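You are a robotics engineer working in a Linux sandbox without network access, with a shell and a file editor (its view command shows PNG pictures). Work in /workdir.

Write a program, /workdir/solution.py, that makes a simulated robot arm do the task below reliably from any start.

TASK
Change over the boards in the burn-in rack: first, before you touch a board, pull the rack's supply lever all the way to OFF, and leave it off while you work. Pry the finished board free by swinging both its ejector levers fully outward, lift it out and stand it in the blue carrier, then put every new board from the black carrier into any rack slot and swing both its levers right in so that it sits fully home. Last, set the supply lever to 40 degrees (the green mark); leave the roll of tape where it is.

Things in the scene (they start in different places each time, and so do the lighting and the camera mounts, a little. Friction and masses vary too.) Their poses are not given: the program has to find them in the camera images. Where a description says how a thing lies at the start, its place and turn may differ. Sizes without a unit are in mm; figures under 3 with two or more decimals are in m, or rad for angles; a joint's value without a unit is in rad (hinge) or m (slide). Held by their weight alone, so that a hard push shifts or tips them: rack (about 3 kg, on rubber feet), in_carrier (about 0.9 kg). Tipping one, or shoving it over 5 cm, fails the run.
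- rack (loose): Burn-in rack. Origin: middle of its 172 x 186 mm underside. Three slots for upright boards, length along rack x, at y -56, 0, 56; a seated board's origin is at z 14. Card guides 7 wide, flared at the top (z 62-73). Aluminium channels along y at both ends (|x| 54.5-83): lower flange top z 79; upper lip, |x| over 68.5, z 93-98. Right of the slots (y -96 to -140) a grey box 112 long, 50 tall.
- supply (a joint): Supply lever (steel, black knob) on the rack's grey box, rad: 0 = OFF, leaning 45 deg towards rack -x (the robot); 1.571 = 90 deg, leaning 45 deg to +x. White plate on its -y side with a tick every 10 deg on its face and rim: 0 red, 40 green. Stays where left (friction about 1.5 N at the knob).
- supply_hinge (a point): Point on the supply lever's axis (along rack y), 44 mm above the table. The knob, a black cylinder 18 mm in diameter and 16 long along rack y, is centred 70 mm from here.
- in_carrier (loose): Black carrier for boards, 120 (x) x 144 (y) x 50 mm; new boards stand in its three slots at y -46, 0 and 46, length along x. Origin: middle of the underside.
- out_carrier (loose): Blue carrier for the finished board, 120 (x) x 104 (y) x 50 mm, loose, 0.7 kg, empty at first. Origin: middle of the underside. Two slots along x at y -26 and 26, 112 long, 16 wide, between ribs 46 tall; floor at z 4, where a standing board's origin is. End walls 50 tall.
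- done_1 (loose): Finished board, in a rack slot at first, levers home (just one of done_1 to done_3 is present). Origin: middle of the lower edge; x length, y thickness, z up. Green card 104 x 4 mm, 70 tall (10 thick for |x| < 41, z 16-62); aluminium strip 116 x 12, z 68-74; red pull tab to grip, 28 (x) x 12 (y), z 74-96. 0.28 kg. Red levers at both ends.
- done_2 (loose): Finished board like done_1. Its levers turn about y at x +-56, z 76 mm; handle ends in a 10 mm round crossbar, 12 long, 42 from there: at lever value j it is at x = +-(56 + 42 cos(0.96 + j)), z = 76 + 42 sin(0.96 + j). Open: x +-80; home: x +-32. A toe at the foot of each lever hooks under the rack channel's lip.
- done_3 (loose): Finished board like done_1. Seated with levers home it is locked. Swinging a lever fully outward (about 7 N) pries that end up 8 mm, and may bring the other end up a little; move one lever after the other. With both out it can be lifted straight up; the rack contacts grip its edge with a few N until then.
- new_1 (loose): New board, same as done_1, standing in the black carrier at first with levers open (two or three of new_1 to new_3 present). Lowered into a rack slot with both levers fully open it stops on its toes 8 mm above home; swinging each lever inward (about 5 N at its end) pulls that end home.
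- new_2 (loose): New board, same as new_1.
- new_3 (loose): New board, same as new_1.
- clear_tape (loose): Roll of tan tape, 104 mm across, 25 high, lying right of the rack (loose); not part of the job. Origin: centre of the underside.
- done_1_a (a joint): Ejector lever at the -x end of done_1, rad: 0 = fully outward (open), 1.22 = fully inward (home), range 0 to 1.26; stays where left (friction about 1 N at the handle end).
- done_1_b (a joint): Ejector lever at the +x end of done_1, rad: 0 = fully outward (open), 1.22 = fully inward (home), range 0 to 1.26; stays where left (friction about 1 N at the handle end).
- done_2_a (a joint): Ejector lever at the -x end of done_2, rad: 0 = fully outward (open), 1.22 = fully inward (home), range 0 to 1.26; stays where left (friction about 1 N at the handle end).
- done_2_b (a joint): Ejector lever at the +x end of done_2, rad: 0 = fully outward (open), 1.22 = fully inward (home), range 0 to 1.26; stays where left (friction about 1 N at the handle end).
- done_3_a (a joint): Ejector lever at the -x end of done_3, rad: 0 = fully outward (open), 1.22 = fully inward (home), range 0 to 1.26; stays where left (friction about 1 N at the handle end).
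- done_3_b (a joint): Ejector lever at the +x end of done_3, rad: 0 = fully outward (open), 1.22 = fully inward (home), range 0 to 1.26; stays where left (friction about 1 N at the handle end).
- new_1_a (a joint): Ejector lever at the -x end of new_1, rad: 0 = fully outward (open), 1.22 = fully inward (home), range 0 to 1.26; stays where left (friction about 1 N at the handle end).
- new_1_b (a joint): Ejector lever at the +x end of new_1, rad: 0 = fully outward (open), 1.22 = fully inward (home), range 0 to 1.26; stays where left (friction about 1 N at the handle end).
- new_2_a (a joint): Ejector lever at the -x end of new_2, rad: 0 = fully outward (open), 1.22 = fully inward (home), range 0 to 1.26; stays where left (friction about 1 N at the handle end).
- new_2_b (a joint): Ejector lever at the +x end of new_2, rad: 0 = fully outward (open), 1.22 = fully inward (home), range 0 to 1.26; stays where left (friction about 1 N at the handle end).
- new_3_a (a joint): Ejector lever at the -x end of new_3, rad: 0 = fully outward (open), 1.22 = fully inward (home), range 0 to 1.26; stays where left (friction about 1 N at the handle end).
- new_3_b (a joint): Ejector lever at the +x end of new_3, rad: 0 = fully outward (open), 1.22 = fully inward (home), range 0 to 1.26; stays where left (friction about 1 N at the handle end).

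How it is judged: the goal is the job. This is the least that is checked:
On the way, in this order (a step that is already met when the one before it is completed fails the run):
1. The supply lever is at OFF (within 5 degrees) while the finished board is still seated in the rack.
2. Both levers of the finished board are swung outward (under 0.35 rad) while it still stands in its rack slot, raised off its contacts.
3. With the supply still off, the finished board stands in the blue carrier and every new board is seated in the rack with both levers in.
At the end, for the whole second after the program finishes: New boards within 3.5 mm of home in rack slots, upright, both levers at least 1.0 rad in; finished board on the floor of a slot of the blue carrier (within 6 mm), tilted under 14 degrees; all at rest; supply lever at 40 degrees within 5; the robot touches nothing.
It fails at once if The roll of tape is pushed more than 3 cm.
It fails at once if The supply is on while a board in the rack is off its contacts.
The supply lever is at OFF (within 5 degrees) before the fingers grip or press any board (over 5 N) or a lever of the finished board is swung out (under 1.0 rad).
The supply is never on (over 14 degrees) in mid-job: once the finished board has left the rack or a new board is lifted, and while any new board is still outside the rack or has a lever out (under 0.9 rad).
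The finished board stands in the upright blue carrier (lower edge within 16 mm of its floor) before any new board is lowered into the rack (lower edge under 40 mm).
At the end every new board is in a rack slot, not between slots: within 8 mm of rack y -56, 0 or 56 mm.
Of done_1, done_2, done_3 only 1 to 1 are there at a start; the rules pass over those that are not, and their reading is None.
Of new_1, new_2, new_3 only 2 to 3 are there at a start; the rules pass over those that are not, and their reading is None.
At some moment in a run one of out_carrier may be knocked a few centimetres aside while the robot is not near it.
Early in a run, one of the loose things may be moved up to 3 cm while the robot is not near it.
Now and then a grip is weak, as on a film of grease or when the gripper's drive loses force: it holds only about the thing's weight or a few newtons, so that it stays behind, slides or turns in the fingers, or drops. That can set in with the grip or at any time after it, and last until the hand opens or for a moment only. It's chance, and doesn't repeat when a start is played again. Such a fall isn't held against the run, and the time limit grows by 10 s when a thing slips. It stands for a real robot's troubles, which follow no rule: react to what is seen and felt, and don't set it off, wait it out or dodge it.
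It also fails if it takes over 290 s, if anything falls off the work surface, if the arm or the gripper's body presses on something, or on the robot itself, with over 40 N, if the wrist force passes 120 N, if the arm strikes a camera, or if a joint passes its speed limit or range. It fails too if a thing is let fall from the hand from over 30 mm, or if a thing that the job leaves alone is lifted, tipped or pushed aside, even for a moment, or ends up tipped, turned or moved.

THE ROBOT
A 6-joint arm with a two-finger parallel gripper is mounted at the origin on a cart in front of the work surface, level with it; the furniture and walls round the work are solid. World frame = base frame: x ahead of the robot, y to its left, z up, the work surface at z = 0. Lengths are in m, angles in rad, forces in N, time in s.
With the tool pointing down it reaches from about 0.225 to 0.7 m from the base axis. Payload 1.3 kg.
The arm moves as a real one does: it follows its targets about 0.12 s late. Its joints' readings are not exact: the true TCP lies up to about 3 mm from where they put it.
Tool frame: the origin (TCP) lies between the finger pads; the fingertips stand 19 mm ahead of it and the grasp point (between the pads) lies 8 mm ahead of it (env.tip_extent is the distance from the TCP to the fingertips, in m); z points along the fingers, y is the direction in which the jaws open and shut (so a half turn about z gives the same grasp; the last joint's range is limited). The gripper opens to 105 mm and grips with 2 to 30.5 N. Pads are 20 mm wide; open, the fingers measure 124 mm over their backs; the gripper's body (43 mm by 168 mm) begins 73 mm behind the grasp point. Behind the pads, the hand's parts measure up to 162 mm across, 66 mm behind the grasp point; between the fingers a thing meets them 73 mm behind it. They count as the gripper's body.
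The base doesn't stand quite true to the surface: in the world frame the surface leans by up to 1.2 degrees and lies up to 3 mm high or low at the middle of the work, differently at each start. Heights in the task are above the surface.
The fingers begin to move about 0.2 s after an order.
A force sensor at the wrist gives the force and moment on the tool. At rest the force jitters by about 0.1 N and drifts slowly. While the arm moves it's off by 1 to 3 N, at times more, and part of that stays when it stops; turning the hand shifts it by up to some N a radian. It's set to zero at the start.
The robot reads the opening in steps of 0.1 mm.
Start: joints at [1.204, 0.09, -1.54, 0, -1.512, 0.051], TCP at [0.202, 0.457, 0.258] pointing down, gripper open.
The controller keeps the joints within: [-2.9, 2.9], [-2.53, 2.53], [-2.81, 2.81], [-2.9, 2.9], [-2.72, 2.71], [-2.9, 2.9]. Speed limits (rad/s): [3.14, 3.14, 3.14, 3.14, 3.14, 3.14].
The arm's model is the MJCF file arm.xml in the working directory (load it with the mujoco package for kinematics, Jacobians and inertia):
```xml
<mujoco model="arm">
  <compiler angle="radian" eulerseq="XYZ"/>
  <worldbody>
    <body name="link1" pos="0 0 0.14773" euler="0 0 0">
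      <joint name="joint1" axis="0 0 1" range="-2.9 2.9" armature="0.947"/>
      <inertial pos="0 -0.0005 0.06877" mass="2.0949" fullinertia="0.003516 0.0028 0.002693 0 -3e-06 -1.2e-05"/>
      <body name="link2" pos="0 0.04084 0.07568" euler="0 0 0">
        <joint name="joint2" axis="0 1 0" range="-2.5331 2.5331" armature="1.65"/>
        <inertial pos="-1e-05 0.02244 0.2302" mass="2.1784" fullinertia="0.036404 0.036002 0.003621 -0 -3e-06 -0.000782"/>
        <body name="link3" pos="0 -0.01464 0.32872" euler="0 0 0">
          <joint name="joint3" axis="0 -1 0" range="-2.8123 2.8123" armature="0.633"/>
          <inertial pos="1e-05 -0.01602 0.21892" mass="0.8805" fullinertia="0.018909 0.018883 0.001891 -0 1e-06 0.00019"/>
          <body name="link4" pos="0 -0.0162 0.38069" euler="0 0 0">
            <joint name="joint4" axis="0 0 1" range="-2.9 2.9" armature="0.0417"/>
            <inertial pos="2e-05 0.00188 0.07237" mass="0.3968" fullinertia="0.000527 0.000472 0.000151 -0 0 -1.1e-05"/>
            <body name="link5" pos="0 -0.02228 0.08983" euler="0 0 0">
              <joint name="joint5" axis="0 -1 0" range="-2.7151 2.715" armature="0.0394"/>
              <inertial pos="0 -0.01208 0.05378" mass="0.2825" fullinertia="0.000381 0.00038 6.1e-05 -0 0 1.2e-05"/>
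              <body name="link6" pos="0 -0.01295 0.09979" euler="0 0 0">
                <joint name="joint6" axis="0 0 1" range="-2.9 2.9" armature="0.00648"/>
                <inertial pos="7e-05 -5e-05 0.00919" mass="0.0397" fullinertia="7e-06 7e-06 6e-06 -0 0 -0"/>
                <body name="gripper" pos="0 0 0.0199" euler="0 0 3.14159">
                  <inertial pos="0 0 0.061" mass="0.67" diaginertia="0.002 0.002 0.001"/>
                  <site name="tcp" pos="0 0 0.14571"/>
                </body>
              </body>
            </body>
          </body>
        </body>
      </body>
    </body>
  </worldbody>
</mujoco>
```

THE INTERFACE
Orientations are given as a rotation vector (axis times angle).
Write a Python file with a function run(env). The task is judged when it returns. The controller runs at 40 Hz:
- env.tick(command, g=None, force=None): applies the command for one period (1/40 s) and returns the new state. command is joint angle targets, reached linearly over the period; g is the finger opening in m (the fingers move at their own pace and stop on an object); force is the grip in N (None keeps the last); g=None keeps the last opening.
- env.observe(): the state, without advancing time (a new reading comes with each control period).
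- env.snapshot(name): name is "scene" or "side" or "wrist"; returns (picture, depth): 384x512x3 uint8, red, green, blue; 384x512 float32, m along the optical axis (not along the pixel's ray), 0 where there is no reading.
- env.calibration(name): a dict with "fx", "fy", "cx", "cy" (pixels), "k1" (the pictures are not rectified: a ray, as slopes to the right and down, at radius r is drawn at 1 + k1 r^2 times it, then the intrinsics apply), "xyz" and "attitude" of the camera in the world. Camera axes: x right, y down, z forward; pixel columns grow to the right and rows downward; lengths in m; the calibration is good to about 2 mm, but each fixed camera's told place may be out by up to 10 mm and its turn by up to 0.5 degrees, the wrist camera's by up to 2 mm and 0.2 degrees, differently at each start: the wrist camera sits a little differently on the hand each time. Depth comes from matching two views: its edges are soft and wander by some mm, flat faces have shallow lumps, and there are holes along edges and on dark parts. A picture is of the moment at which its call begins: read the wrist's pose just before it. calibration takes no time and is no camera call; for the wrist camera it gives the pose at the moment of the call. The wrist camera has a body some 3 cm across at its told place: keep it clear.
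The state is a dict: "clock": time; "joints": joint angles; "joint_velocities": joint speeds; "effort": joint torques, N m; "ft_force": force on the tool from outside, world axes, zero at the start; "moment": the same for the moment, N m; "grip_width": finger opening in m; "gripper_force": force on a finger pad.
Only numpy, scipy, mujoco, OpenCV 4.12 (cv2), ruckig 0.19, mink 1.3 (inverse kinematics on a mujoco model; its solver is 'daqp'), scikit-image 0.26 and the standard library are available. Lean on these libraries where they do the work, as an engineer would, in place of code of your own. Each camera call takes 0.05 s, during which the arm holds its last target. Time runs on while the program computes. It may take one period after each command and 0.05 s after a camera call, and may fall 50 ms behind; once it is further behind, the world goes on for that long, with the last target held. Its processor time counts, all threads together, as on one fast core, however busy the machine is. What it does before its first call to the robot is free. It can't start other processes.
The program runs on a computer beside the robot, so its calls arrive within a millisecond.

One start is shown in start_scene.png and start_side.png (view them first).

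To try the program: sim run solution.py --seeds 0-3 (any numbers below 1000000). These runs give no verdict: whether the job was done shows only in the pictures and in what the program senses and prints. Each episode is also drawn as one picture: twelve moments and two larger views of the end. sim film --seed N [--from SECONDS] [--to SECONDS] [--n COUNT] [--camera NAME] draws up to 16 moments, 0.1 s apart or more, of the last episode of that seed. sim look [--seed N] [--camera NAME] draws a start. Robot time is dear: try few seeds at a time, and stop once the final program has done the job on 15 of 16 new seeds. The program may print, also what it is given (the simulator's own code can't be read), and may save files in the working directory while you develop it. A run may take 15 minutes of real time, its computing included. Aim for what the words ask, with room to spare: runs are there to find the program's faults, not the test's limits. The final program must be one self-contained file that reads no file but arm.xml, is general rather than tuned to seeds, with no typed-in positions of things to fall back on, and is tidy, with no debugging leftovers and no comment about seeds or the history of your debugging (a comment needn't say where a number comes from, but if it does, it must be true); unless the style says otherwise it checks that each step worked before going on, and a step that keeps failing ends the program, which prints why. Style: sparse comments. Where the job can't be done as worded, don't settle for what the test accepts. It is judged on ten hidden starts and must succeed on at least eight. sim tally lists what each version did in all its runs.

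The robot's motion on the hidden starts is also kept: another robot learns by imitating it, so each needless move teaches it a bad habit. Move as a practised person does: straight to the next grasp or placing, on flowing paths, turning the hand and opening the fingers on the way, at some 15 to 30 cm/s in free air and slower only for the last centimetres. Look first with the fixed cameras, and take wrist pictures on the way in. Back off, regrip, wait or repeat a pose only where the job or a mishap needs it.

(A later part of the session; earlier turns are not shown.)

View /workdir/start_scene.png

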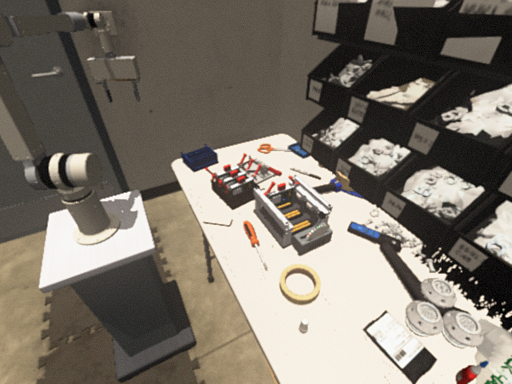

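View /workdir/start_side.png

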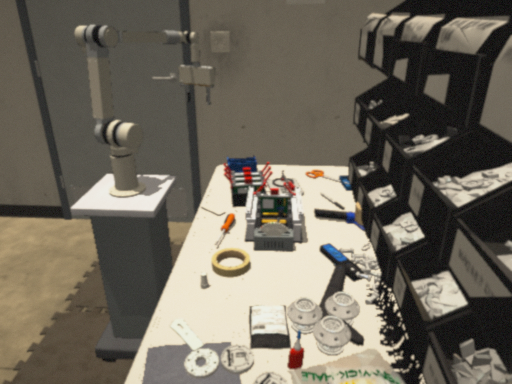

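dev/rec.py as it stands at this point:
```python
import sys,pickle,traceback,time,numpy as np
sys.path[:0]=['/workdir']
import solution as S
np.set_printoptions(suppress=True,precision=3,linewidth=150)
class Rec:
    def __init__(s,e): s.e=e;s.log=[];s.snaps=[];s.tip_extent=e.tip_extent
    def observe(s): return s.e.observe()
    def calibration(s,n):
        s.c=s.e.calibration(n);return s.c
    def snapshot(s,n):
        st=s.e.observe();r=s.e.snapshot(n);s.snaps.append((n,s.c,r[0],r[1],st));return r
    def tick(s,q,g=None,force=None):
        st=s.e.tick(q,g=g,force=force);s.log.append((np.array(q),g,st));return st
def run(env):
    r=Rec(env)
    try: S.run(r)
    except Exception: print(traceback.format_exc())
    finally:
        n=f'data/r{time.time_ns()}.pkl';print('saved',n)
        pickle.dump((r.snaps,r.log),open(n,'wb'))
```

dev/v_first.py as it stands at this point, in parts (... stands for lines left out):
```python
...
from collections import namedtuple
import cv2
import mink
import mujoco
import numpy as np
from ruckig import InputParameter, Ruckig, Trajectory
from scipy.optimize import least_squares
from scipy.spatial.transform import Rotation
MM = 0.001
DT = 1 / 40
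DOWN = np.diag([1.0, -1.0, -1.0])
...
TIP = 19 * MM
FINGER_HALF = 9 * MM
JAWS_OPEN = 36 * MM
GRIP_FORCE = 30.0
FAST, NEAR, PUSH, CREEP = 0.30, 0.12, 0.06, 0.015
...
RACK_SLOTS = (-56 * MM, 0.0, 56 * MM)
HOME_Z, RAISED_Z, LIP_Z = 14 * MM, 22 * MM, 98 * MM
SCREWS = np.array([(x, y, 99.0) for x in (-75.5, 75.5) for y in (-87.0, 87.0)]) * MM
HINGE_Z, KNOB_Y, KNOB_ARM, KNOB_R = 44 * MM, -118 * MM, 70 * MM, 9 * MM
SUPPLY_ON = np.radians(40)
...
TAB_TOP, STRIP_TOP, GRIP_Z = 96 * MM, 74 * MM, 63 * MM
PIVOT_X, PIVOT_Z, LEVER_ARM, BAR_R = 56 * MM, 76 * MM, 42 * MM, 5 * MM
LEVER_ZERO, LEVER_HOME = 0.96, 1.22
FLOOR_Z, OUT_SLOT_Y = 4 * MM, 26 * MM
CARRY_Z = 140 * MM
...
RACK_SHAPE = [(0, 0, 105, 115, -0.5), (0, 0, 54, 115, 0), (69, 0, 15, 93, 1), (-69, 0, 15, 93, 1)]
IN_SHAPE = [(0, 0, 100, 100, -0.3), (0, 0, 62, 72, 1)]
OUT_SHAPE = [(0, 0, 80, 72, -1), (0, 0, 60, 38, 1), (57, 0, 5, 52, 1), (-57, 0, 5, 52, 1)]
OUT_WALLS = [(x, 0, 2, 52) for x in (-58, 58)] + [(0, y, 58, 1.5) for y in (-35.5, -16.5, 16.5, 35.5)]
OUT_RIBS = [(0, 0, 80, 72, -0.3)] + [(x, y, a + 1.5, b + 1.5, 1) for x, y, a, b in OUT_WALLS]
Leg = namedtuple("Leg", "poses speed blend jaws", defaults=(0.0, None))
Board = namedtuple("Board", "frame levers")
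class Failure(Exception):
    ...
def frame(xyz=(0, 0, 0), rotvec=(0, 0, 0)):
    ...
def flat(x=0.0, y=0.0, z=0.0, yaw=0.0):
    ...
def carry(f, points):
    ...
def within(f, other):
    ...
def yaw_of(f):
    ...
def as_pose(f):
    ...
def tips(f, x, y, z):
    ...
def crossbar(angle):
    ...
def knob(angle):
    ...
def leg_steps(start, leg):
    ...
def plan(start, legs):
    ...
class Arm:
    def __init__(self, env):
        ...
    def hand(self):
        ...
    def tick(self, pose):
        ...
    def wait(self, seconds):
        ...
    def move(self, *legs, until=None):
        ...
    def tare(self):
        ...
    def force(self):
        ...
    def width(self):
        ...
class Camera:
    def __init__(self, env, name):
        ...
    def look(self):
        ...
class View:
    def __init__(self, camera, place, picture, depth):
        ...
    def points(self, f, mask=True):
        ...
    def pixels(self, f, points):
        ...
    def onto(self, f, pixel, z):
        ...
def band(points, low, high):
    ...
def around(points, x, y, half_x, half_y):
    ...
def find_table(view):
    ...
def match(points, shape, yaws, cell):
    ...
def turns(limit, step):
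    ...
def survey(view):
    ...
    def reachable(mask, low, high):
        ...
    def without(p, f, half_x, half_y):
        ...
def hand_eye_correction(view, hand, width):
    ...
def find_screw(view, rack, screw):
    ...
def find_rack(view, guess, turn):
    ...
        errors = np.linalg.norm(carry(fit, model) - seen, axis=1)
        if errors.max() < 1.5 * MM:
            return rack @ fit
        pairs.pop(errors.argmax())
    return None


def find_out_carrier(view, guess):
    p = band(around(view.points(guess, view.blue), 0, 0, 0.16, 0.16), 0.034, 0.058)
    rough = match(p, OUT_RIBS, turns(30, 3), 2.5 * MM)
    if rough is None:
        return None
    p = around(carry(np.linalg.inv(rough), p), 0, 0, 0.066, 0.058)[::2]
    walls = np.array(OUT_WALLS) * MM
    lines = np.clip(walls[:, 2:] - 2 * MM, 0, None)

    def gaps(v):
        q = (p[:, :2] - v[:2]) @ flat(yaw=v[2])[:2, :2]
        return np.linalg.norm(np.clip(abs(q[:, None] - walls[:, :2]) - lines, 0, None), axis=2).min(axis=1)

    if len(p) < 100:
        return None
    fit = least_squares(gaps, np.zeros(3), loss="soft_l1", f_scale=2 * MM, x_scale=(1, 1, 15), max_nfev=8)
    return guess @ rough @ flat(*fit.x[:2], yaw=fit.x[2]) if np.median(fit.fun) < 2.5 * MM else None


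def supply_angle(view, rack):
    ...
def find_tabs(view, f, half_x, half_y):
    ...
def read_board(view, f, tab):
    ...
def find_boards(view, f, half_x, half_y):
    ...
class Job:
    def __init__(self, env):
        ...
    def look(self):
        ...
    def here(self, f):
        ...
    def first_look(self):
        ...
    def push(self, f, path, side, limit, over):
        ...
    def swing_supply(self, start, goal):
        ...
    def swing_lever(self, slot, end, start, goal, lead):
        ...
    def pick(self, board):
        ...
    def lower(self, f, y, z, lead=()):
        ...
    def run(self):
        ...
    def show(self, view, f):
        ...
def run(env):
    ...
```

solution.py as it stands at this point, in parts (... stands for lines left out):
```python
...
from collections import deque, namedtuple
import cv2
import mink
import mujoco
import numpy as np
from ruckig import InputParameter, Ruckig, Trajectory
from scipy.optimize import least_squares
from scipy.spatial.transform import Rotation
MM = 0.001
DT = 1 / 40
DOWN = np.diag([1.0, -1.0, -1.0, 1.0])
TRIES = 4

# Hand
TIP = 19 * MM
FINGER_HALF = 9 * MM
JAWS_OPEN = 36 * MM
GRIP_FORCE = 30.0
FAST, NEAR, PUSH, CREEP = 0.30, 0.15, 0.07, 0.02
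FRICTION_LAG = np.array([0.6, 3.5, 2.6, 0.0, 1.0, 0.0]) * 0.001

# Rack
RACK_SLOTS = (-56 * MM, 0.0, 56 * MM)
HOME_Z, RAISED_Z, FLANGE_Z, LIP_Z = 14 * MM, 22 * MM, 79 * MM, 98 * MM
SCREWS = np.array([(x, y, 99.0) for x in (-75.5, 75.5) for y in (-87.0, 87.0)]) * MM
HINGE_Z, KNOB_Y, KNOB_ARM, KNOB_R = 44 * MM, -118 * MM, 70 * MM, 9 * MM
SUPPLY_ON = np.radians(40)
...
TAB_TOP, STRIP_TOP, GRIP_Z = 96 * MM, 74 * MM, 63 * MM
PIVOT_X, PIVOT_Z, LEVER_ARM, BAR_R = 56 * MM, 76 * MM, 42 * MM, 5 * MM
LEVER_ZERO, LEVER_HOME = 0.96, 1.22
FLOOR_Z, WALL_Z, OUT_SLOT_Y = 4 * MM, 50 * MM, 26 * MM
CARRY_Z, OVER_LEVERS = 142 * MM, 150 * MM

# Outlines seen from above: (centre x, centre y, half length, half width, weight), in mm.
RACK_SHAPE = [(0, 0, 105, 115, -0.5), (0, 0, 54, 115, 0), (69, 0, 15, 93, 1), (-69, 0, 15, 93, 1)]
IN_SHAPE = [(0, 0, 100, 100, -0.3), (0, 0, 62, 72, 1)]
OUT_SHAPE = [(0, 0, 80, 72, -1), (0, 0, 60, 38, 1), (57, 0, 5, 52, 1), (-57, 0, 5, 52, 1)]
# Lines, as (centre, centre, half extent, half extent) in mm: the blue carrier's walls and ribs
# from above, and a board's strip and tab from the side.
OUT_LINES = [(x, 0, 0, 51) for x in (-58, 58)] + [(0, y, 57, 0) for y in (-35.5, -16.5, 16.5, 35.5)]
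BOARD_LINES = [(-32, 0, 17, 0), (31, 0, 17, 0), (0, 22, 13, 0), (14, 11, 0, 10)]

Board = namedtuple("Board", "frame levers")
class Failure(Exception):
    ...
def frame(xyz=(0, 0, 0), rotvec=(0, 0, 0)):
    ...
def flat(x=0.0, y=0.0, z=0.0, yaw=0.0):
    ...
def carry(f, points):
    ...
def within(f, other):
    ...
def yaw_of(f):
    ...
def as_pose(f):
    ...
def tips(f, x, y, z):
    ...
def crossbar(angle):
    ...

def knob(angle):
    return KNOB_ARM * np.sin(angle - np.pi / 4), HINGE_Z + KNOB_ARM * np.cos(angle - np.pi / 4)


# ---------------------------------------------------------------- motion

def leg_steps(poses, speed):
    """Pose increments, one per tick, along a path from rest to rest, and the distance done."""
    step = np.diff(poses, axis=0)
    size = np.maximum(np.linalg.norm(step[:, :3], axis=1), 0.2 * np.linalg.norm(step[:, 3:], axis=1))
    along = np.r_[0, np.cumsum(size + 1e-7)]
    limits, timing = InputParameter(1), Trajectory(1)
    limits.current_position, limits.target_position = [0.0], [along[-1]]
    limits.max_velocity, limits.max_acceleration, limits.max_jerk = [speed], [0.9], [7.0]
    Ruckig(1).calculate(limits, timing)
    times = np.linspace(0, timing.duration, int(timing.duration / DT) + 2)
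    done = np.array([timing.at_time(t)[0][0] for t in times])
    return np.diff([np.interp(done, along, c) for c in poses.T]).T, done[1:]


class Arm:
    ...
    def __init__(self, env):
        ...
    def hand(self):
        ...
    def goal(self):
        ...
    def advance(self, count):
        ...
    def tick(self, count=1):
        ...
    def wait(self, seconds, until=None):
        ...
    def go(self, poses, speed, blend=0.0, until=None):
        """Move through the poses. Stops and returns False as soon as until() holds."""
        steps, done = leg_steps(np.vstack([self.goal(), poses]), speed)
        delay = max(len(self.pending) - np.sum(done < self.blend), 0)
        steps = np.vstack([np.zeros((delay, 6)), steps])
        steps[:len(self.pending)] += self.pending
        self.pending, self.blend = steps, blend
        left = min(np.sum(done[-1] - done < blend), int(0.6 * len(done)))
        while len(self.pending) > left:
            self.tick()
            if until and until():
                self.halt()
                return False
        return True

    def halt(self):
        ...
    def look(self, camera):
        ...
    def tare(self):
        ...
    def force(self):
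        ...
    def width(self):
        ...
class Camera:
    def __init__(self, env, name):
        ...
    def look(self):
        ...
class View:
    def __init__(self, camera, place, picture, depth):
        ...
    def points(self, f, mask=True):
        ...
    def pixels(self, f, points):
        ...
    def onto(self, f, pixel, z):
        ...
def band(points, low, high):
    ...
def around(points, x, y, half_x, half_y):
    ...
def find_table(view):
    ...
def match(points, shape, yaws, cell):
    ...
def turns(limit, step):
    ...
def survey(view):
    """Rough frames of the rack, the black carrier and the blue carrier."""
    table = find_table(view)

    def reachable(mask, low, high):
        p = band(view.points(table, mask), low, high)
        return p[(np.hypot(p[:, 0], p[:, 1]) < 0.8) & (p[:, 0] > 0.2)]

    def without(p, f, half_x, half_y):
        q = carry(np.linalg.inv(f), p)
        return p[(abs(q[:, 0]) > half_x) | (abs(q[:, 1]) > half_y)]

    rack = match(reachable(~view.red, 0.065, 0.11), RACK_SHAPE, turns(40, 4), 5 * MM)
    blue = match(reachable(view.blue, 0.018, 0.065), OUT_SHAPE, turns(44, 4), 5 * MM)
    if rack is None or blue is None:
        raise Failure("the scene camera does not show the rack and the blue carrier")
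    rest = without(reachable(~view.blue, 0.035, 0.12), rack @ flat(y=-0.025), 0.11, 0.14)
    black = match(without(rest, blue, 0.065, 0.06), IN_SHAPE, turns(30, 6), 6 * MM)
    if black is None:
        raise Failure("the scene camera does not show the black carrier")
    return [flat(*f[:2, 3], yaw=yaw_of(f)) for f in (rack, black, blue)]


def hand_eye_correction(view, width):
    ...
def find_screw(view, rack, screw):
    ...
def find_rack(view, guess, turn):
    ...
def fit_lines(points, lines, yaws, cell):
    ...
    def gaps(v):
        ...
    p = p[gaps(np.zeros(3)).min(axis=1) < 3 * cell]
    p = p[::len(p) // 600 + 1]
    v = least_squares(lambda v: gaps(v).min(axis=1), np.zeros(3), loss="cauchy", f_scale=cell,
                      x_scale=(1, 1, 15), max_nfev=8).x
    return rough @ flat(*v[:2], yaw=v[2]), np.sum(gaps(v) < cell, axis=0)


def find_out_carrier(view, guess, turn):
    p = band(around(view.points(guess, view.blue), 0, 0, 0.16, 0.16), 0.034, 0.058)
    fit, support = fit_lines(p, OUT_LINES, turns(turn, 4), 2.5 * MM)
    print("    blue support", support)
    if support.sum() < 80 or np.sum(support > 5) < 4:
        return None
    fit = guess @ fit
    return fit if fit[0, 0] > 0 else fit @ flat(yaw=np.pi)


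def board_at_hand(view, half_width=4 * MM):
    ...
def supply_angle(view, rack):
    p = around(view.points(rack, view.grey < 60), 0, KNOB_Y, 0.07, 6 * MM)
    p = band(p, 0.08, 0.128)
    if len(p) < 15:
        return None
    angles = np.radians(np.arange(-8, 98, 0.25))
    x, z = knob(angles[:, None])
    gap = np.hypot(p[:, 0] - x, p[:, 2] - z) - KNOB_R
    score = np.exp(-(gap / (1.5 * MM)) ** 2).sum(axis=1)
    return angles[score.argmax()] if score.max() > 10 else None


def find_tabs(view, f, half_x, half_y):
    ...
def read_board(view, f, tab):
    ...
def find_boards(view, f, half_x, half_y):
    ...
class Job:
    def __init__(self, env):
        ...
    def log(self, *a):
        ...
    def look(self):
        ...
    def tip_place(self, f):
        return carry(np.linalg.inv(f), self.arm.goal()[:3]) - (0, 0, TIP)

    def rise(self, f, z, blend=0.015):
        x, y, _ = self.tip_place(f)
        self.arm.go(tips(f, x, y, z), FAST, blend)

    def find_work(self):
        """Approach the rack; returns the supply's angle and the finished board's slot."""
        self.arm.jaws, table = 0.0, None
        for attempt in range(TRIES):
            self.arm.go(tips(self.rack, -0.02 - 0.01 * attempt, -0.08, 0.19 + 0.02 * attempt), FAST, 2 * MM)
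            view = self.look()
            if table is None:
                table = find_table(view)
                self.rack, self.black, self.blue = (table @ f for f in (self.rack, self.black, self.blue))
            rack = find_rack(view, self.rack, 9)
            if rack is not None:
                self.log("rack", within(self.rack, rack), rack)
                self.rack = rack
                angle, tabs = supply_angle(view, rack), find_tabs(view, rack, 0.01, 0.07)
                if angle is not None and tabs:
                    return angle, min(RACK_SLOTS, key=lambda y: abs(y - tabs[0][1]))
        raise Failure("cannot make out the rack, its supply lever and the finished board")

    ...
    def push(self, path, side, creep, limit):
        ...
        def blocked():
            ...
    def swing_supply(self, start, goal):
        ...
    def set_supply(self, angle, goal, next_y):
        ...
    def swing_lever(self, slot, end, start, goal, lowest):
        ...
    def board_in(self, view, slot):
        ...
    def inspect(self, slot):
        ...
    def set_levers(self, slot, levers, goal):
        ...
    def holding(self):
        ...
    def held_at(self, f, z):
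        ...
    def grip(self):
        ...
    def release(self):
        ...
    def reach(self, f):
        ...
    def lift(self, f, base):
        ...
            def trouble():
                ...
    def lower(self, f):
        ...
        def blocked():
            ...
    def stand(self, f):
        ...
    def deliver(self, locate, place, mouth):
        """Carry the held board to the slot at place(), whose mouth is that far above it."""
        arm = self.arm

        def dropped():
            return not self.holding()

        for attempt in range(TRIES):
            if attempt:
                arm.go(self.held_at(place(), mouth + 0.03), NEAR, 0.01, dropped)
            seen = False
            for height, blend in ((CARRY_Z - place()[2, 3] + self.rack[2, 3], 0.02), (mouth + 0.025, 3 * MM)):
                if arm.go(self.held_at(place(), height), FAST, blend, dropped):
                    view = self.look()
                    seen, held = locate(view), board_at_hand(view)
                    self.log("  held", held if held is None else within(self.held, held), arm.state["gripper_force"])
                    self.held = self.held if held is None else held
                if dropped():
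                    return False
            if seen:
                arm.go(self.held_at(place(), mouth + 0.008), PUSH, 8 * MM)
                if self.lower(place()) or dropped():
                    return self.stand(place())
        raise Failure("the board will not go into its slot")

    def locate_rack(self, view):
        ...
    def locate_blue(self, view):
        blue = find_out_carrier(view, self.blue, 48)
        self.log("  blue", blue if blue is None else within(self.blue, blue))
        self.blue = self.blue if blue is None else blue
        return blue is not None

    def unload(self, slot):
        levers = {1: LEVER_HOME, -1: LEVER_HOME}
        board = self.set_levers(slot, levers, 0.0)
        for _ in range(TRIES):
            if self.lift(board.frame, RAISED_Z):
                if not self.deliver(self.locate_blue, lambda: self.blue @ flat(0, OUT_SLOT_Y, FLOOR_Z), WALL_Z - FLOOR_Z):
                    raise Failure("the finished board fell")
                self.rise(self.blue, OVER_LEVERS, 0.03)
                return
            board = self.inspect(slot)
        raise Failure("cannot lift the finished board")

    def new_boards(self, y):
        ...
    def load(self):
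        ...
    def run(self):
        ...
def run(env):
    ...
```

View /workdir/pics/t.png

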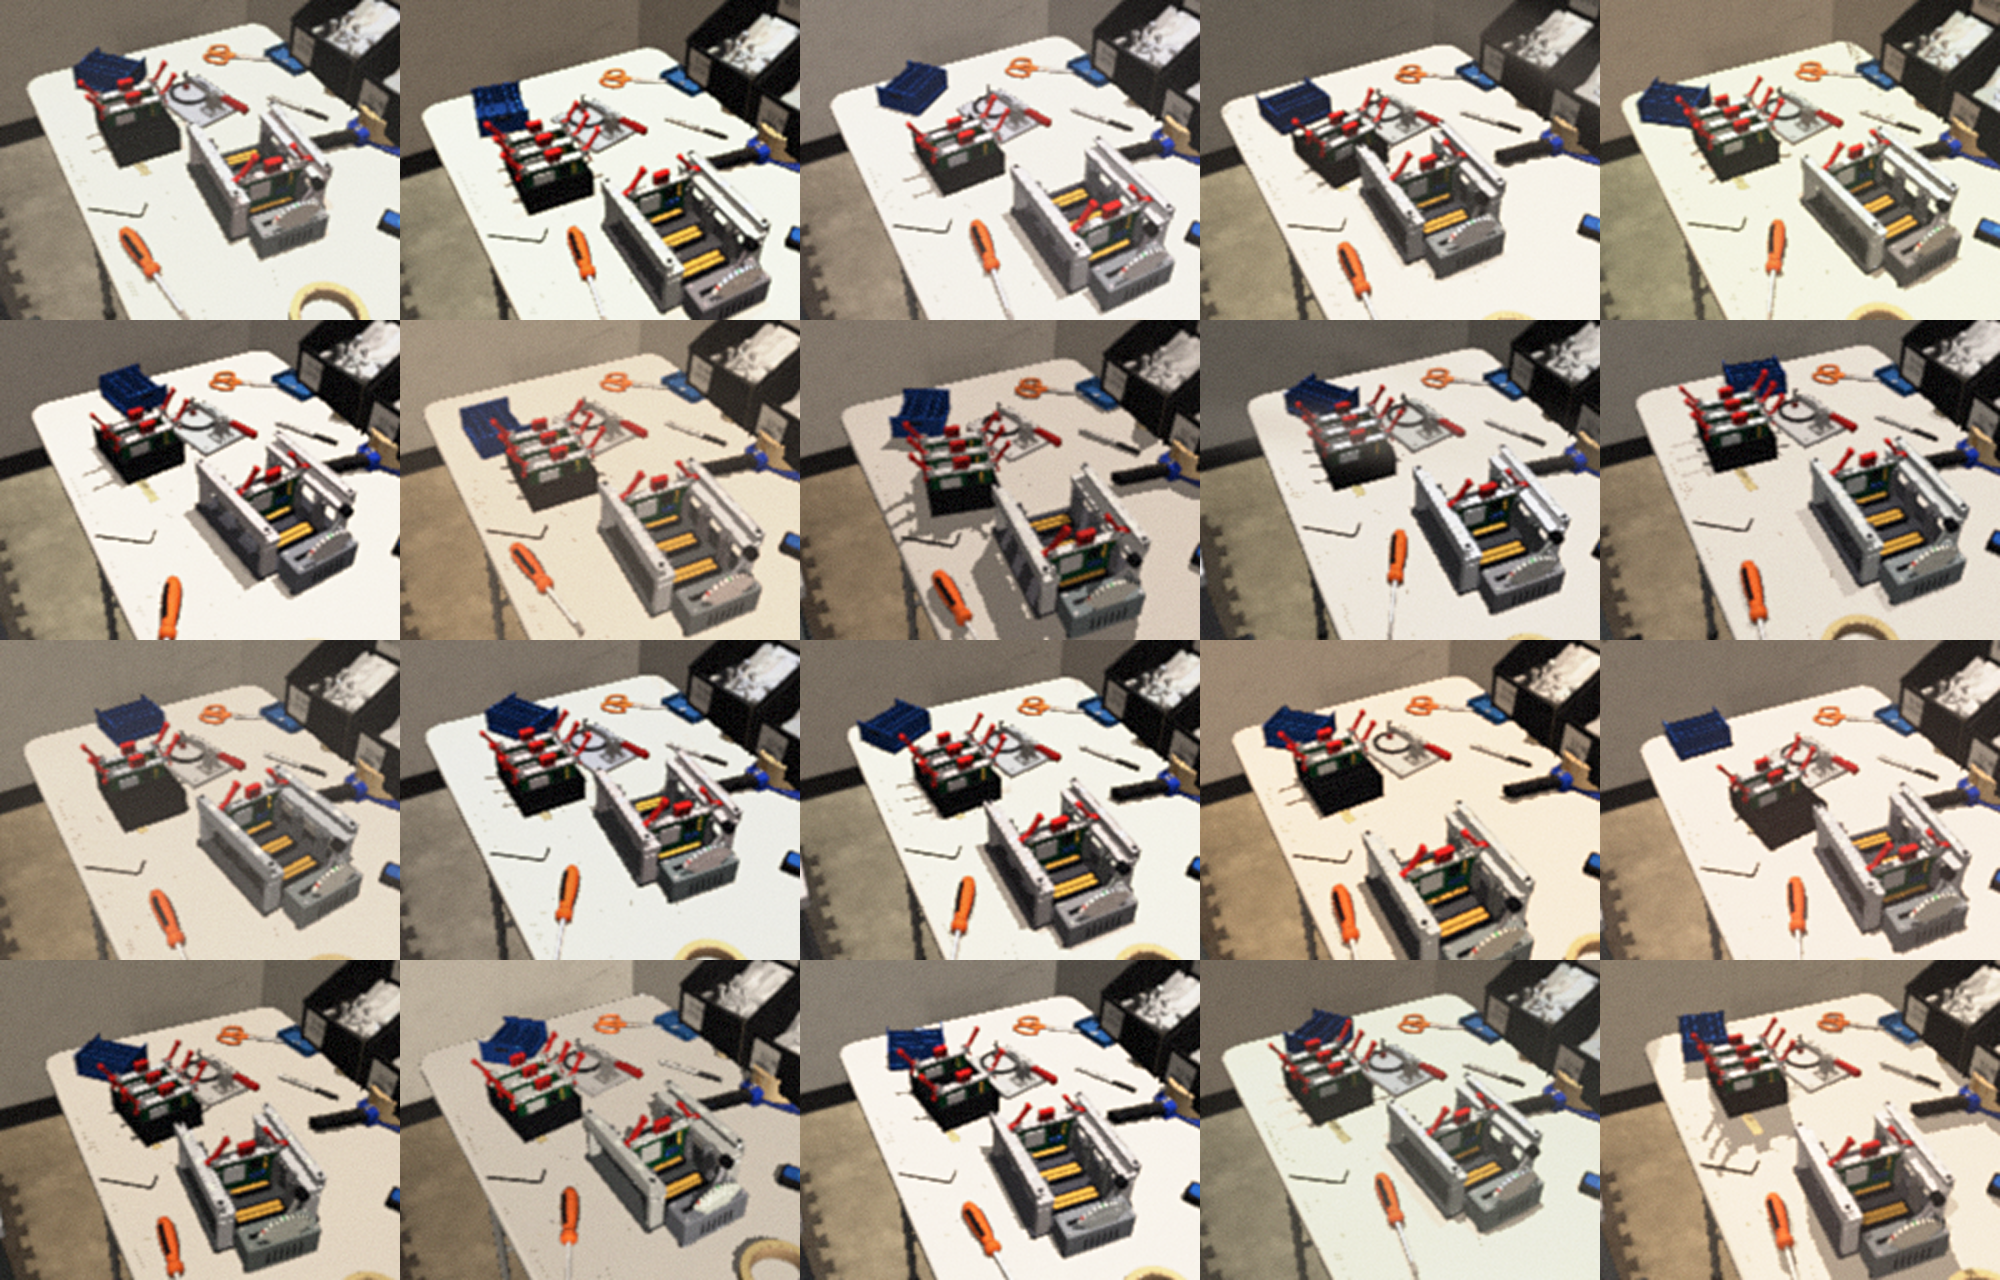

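```bash
cd /workdir; cat > dev/edit3.py <<'E'
s=open('solution.py').read()
def rep(a,b,n=1):
    global s
    assert s.count(a)>=1,a
    s=s.replace(a,b)
rep('''        self.pending, self.blend = steps, blend
        left = min(np.sum(done[-1] - done < blend), int(0.6 * len(done)))
        while len(self.pending) > left:
''','''        self.pending = steps
        return self.follow(blend, until)

    def follow(self, blend, until=None):
        self.blend = blend
        while lengths(self.pending).sum() > blend:
''')
rep('''def leg_steps(poses, speed):''','''def lengths(steps):
    """Sizes of pose increments, a radian of turn counting as 0.2 m."""
    return np.maximum(np.linalg.norm(steps[:, :3], axis=1), 0.2 * np.linalg.norm(steps[:, 3:], axis=1))


def leg_steps(poses, speed):''')
rep('''    step = np.diff(poses, axis=0)
    size = np.maximum(np.linalg.norm(step[:, :3], axis=1), 0.2 * np.linalg.norm(step[:, 3:], axis=1))
    along = np.r_[0, np.cumsum(size + 1e-7)]
''','''    along = np.r_[0, np.cumsum(lengths(np.diff(poses, axis=0)) + 1e-7)]
''')
rep('view.points(rack, view.grey < 60), 0, KNOB_Y','view.points(rack), 0, KNOB_Y')
rep('''def find_out_carrier(view, guess, turn):''','''def find_out_carrier(view, guess):''')
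rep('''turns(turn, 4), 2.5 * MM)
    print("    blue support", support)
    if support.sum() < 80 or np.sum(support > 5) < 4:
        return None
    fit = guess @ fit
    return fit if fit[0, 0] > 0 else fit @ flat(yaw=np.pi)
''','''turns(90, 5), 2.5 * MM)
    print("    blue support", support, len(p))
    if support.sum() < 80 or support[:2].min() < 4 or np.sum(support[2:] > 5) < 3:
        return None
    fit = guess @ fit
    return fit if fit[0, 0] > -0.25 else fit @ flat(yaw=np.pi)
''')
rep('find_out_carrier(view, self.blue, 48)','find_out_carrier(view, self.blue)')
rep('OUT_SHAPE = [(0, 0, 80, 72, -1), (0, 0, 60, 38, 1), (57, 0, 5, 52, 1), (-57, 0, 5, 52, 1)]','OUT_SHAPE = [(0, 0, 90, 90, -0.3), (0, 0, 56, 56, 1)]')
rep('OUT_SHAPE, turns(44, 4)','OUT_SHAPE, [0.0]')
rep('''        self.arm.jaws, table = 0.0, None
        for attempt in range(TRIES):
            self.arm.go(tips(self.rack, -0.02 - 0.01 * attempt, -0.08, 0.19 + 0.02 * attempt), FAST, 2 * MM)
''','''        arm, table = self.arm, None
        arm.jaws = 0.0
        above = tips(self.rack, -0.02, -0.08, 0.19)
        arm.go(above, FAST, np.linalg.norm(above[:2] - self.blue[:2, 3]) + 0.04)
        self.glance_at_blue()
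        arm.follow(2 * MM)
        for attempt in range(TRIES):
            if attempt:
                arm.go(tips(self.rack, -0.02 - 0.01 * attempt, -0.08, 0.19 + 0.02 * attempt), FAST)
''')
rep('''    def find_work(self):''','''    def glance_at_blue(self):
        """The scene camera does not show how the blue carrier is turned; a passing picture does."""
        view = self.look()
        table = find_table(view)
        blue = find_out_carrier(view, table @ self.blue)
        self.log("glance", self.blue, blue)
        if blue is not None:
            self.blue = flat(*blue[:2, 3], yaw=yaw_of(blue))

    def find_work(self):''')
rep('''            seen = False
            for height, blend in ((CARRY_Z - place()[2, 3] + self.rack[2, 3], 0.02), (mouth + 0.025, 3 * MM)):
                if arm.go(self.held_at(place(), height), FAST, blend, dropped):
''','''            seen, high = False, CARRY_Z - within(self.rack, place())[2, 3]
            for heights, blend in (([high], 0.025), ([high, mouth + 0.025], 3 * MM)):
                if all(arm.go(self.held_at(place(), z), FAST, 0.025 if z == high else blend, dropped) for z in heights):
''')
rep('''            if attempt:
                arm.go(self.held_at(place(), mouth + 0.03), NEAR, 0.01, dropped)
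''','')
rep('''                if not self.deliver(self.locate_blue, lambda: self.blue @ flat(0, OUT_SLOT_Y, FLOOR_Z), WALL_Z''','''                y = np.copysign(OUT_SLOT_Y, -within(self.blue, self.black)[1, 3])
                if not self.deliver(self.locate_blue, lambda: self.blue @ flat(0, y, FLOOR_Z), WALL_Z''')
rep('JAWS_OPEN = 36','JAWS_OPEN = 32')
open('solution.py','w').write(s)
E
python dev/edit3.py; sim run dev/rec.py --seeds 1-2
```

```text
seed 1: ran (67.9 s)
  peaks (forces smoothed over 0.04 s; joint_speed as a share of its limit): {'wrist_N': 12.09, 'joint_speed': 0.45}
  printed:
        blue support [ 78  23  73 109 144  87] 1020
    1.4 glance [495. 200.   0.   0.   0.   0.] [493.4 210.4   1.6  -0.3   0.9 -30.3]
    3.3 rack [-0.2  2.8  0.5 -0.   0.  -2.4] [ 575.1 -214.2    2.    -0.     1.     5.6]
    6.0   push [ 8.   0.9 -2.7] [-4. -0.  0.]
    7.4 supply -0.5
    7.4   rack [ 0.5  0.1 -0.   0.   0.   0. ]
    9.6   push [-5.1 -0.6  0. ] [ 5.5  0.  -0. ]
    12.3   push [ 4.2 -0.1 -3. ] [-5.5  0.  -0. ]
    13.1 levers [-1.9 -1.6 21.1 -0.   0.   0. ] {-1: np.float32(0.040497363), 1: np.float32(0.04946083)}
    14.5   grip 0.011817 29.972434043884277
    15.4   lifted [ 0.2 -0.   1.5  0.  -0.1  0. ] 29.97276932001114
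        blue support [ 13 113 128  97   0 153] 516
    17.2   blue [-0.7 -1.1  0.  -0.  -0.  -0.1]
    17.2   held [ 0.1  0.   0.   0.  -0.1  0. ] 29.973003566265106
        blue support [ 82  78  97 194 120   0] 1179
    17.8   blue [ 1.   0.7 -0.  -0.  -0.   0.2]
    17.8   held [ 0.3 -0.  -0.  -0.  -0.2  0. ] 29.972953498363495
    19.4   lower [ 0.6  0.8 -0.5  0.1 -0.1 -0. ] [-1.4 -0.9  8.7]
    19.7   stands [ 0.6  0.8 -0.6  0.1 -0.2  0. ]
    21.4 new [ 15.9  37.    2.9  -0.    0.  -10.5] {-1: None, 1: np.float32(0.07586175)}
    21.4 new [  5.7  -7.9   2.9  -0.    0.  -11.6] {-1: np.float32(0.08661848), 1: np.float32(0.06843144)}
    21.4 new [ -1.1 -51.9   2.8   0.    0.  -11.4] {-1: np.float32(0.06262094), 1: np.float32(0.054288805)}
    23.0   grip 0.011817 29.995685666799545
    23.9   lifted [-0.2 -0.   0.9  0.  -0.4  0. ] 29.996361136436462
    25.1   rack [-0.2 -0.   0.1 -0.   0.  -0. ]
    25.1   held [-0.1  0.   0.1  0.   0.2 -0. ] 29.99620869755745
    25.6   rack [-0.2 -0.3  0.1 -0.  -0.   0. ]
    25.6   held [-0.  -0.  -0.1  0.   0.1 -0. ] 29.996449649333954
    27.3   lower [ 0.4 -0.3 -1.  -0.  -0.   0. ] [-1.2  0.4  5.9]
    27.6   stands [ 0.6 -0.  -1.1 -0.  -0.2  0. ]
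    30.4   push [ 8.4  0.4 -4.9] [-5.5  0.   0. ]
    33.5   push [-3.2 -0.2 -0.1] [5.5 0.  0. ]
    34.3 levers [  2.9 -55.5  13.3   0.    0.   -0. ] {-1: np.float32(1.208719), 1: np.float32(1.2779572)}
    35.8 new [ 1.  45.5  3.9  0.   0.   4.7] {-1: np.float32(0.87049896), 1: np.float32(0.09019929)}
    35.8 new [ 0.  -0.   3.9 -0.  -0.   0.3] {-1: np.float32(0.0795545), 1: np.float32(0.069289505)}
    37.3   grip 0.011817 29.98441994190216
    38.2   lifted [ 0.1 -0.   0.9  0.  -0.1  0. ] 29.987196028232574
    39.3   rack [ 0.3  0.4 -0.3  0.   0.   0.1]
    39.3   held [ 0.4 -0.  -0.1  0.  -0.2  0. ] 29.98692937195301
    39.8   rack [ 0.1 -0.3  0.2  0.  -0.  -0.1]
    39.8   held [-0.  0.  0. -0. -0.  0.] 29.987402111291885
    41.5   lower [ 0.5 -0.4 -1.  -0.  -0.1  0. ] [-0.8  0.5  6.3]
    41.8   stands [ 0.9 -0.1 -1.1 -0.  -0.2  0. ]
    44.7   push [11.1 -0.2 -6.3] [-5.5  0.   0. ]
    47.7   push [-2.4 -0.5 -1.4] [5.5 0.  0. ]
    48.5 levers [ 1.6 -0.  13.3  0.   0.   0. ] {-1: np.float32(1.2264202), 1: np.float32(1.2850432)}
    50.0 new [-0.2  0.5  4.   0.   0.  -4.6] {-1: np.float32(0.07823247), 1: np.float32(0.06595224)}
    51.5   grip 0.011817 29.981427043676376
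    52.4   lifted [ 0.7 -0.   0.8  0.  -0.3  0. ] 29.985243156552315
    53.5   rack [ 0.7  0.4 -0.3  0.   0.   0.2]
    53.5   held [-0.2  0.   0.1 -0.   0.1 -0. ] 29.984993264079094
    54.0   rack [-0.3 -0.   0.1 -0.  -0.  -0.2]
    54.0   held [ 0. -0. -0. -0.  0. -0.] 29.985391348600388
    55.7   lower [ 0.5 -0.3 -0.9 -0.  -0.1 -0. ] [-1.2  0.4  6.6]
    56.0   stands [ 0.9 -0.1 -1.1 -0.  -0.2 -0. ]
    58.8   push [ 9.   0.2 -4.5] [-5.5 -0.   0. ]
    61.9   push [-5.7 -0.2 -0.8] [ 5.5 -0.   0. ]
    62.7 levers [-1.3 55.4 13.2 -0.  -0.  -0. ] {-1: np.float32(1.2580972), 1: np.float32(1.2619977)}
    65.6   push [-0.9 -0.6 -1.4] [ 3.5 -0.   0. ]
    66.3 supply 40.0
    Done.
    saved data/r1799220673886363912.pkl
seed 2: ran (59.3 s)
  peaks (forces smoothed over 0.04 s; joint_speed as a share of its limit): {'wrist_N': 11.22, 'joint_speed': 0.62}
  printed:
        blue support [ 49 124  53  71  92 112] 2145
    1.2 glance [385. 215.   0.   0.   0.   0.] [389.5 213.1   5.    0.8   0.3 -85.8]
    3.2 rack [ 4.8 -3.4  0.6 -0.   0.  -0.5] [ 511.4 -209.5    0.4    0.7   -0.2   -4.5]
    6.1   push [ 7.1 -1.9 -2.1] [-4.  0. -0.]
    7.5 supply -0.5
    7.5   rack [ 0.   1.   0.1 -0.  -0.  -0. ]
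    9.7   push [-5.2  0.5 -0.6] [ 5.5 -0.   0. ]
    12.3   push [ 3.7 -0.1 -2.1] [-5.5  0.   0. ]
    13.2 levers [-1.6 -1.5 21.2  0.  -0.   0. ] {-1: np.float32(0.045225322), 1: np.float32(0.054113448)}
    14.6   grip 0.011817 29.962923377752304
    15.4   lifted [ 3.3 -0.   1.3  0.  -2.2  0. ] 30.00001385807991
        blue support [ 30 124  82  61   9 136] 967
    17.2   blue [ 0.6 -1.3  0.  -0.   0.  -0. ]
    17.2   held [-0.3 -0.  -0.  -0.   0.2 -0. ] 29.999219924211502
        blue support [ 67  94  69   0 138 173] 2342
    17.9   blue [-0.6  0.3 -0.   0.   0.  -0. ]
    17.9   held [ 0.2 -0.  -0.  -0.  -0.1  0. ] 30.000334829092026
    19.4   lower [-0.3  0.6 -1.2  0.   0.  -0. ] [-1.2 -0.3  6.9]
    19.7   stands [ 0.1 -0.5  0.6 -0.  -0.3  0. ]
    21.6 new [ 9.2 27.9  4.  -0.  -0.  -2.6] {-1: np.float32(0.048852026), 1: np.float32(0.055783212)}
    21.6 new [  5.6 -18.1   4.1  -0.    0.   -3. ] {-1: None, 1: np.float32(0.05939287)}
    23.1   grip 0.011817 29.96190994977951
    24.1   lifted [ -1.2  -0.  -22.4   0.    0.2  -0. ] 29.996565878391266
    The board slipped in the fingers: putting it back.
    26.1   lower [ 1.4 -0.   0.4 -0.  -0.1  0. ] [-2.7  0.3 12.6]
    The board did not come along.
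    27.3 new [ 9.8 27.4  4.  -0.   0.   2.5] {-1: np.float32(1.0125549), 1: np.float32(0.06932098)}
    27.3 new [  7.5 -20.4   4.1  -0.   -0.   -1.9] {-1: np.float32(0.3169163), 1: np.float32(0.05835575)}
    28.9   grip 0.011817 29.852187931537628
    29.8   lifted [-0.3 -0.   0.8  0.  -0.   0. ] 29.86206851899624
    30.8   rack [ 0.3 -1.6  0.   0.  -0.   0.1]
    30.8   held [ 0.2 -0.  -0.1  0.  -0.2  0. ] 29.862133115530014
    31.3   rack [-0.2  0.9  0.1  0.  -0.  -0.1]
    31.3   held [ 0.2  0.   0.  -0.  -0.   0. ] 29.86275650560856
    33.0   lower [ 0.8 -0.4 -0.7 -0.  -0.1  0. ] [-1.4  0.6  7.7]
    33.3   stands [ 1.4 -0.1 -0.9 -0.  -0.3  0. ]
    36.2   push [ 9.1 -0.5 -2.8] [-5.5  0.   0. ]
    39.2   push [-7.1  0.9 -0.9] [5.5 0.  0. ]
    40.0 levers [-0.5 -1.6 13.2  0.   0.  -0. ] {-1: np.float32(1.2416575), 1: np.float32(1.2639341)}
    41.4 new [-0.5  0.2  4.2  0.  -0.  -5.1] {-1: np.float32(0.056667387), 1: np.float32(0.041521132)}
    42.9   grip 0.011817 29.96573567390442
    43.8   lifted [ 0.2 -0.   0.9  0.  -0.2  0. ] 29.971336349844933
    44.9   rack [-0.3 -0.8  0.   0.   0.   0.2]
    44.9   held [ 0. -0. -0. -0.  0. -0.] 29.971359372138977
    45.4   rack [-0.5  1.1  0.  -0.  -0.   0. ]
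    45.4   held [-0.4 -0.  -0.   0.   0.2 -0. ] 29.971938505768776
    47.1   lower [ 0.8 -0.3 -0.7 -0.  -0.1  0. ] [-1.2  0.6  8.4]
    47.4   stands [ 1.6 -0.1 -0.9 -0.  -0.5  0. ]
    50.2   push [ 8.7 -0.9 -3.1] [-5.5  0.   0. ]
    53.3   push [-6.2 -0.  -1.1] [5.5 0.  0. ]
    54.1 levers [-0.7 55.  13.3 -0.   0.  -0. ] {-1: np.float32(1.2486813), 1: np.float32(1.253566)}
    57.0   push [-1.2  0.1 -0.2] [ 3.5 -0.  -0. ]
    57.7 supply 39.5
    Done.
    saved data/r1799220681847445694.pkl
seed 1 drawn, picture: /workdir/pics/film_10_1.png
seed 2 drawn, picture: /workdir/pics/film_10_2.png
2 run
```

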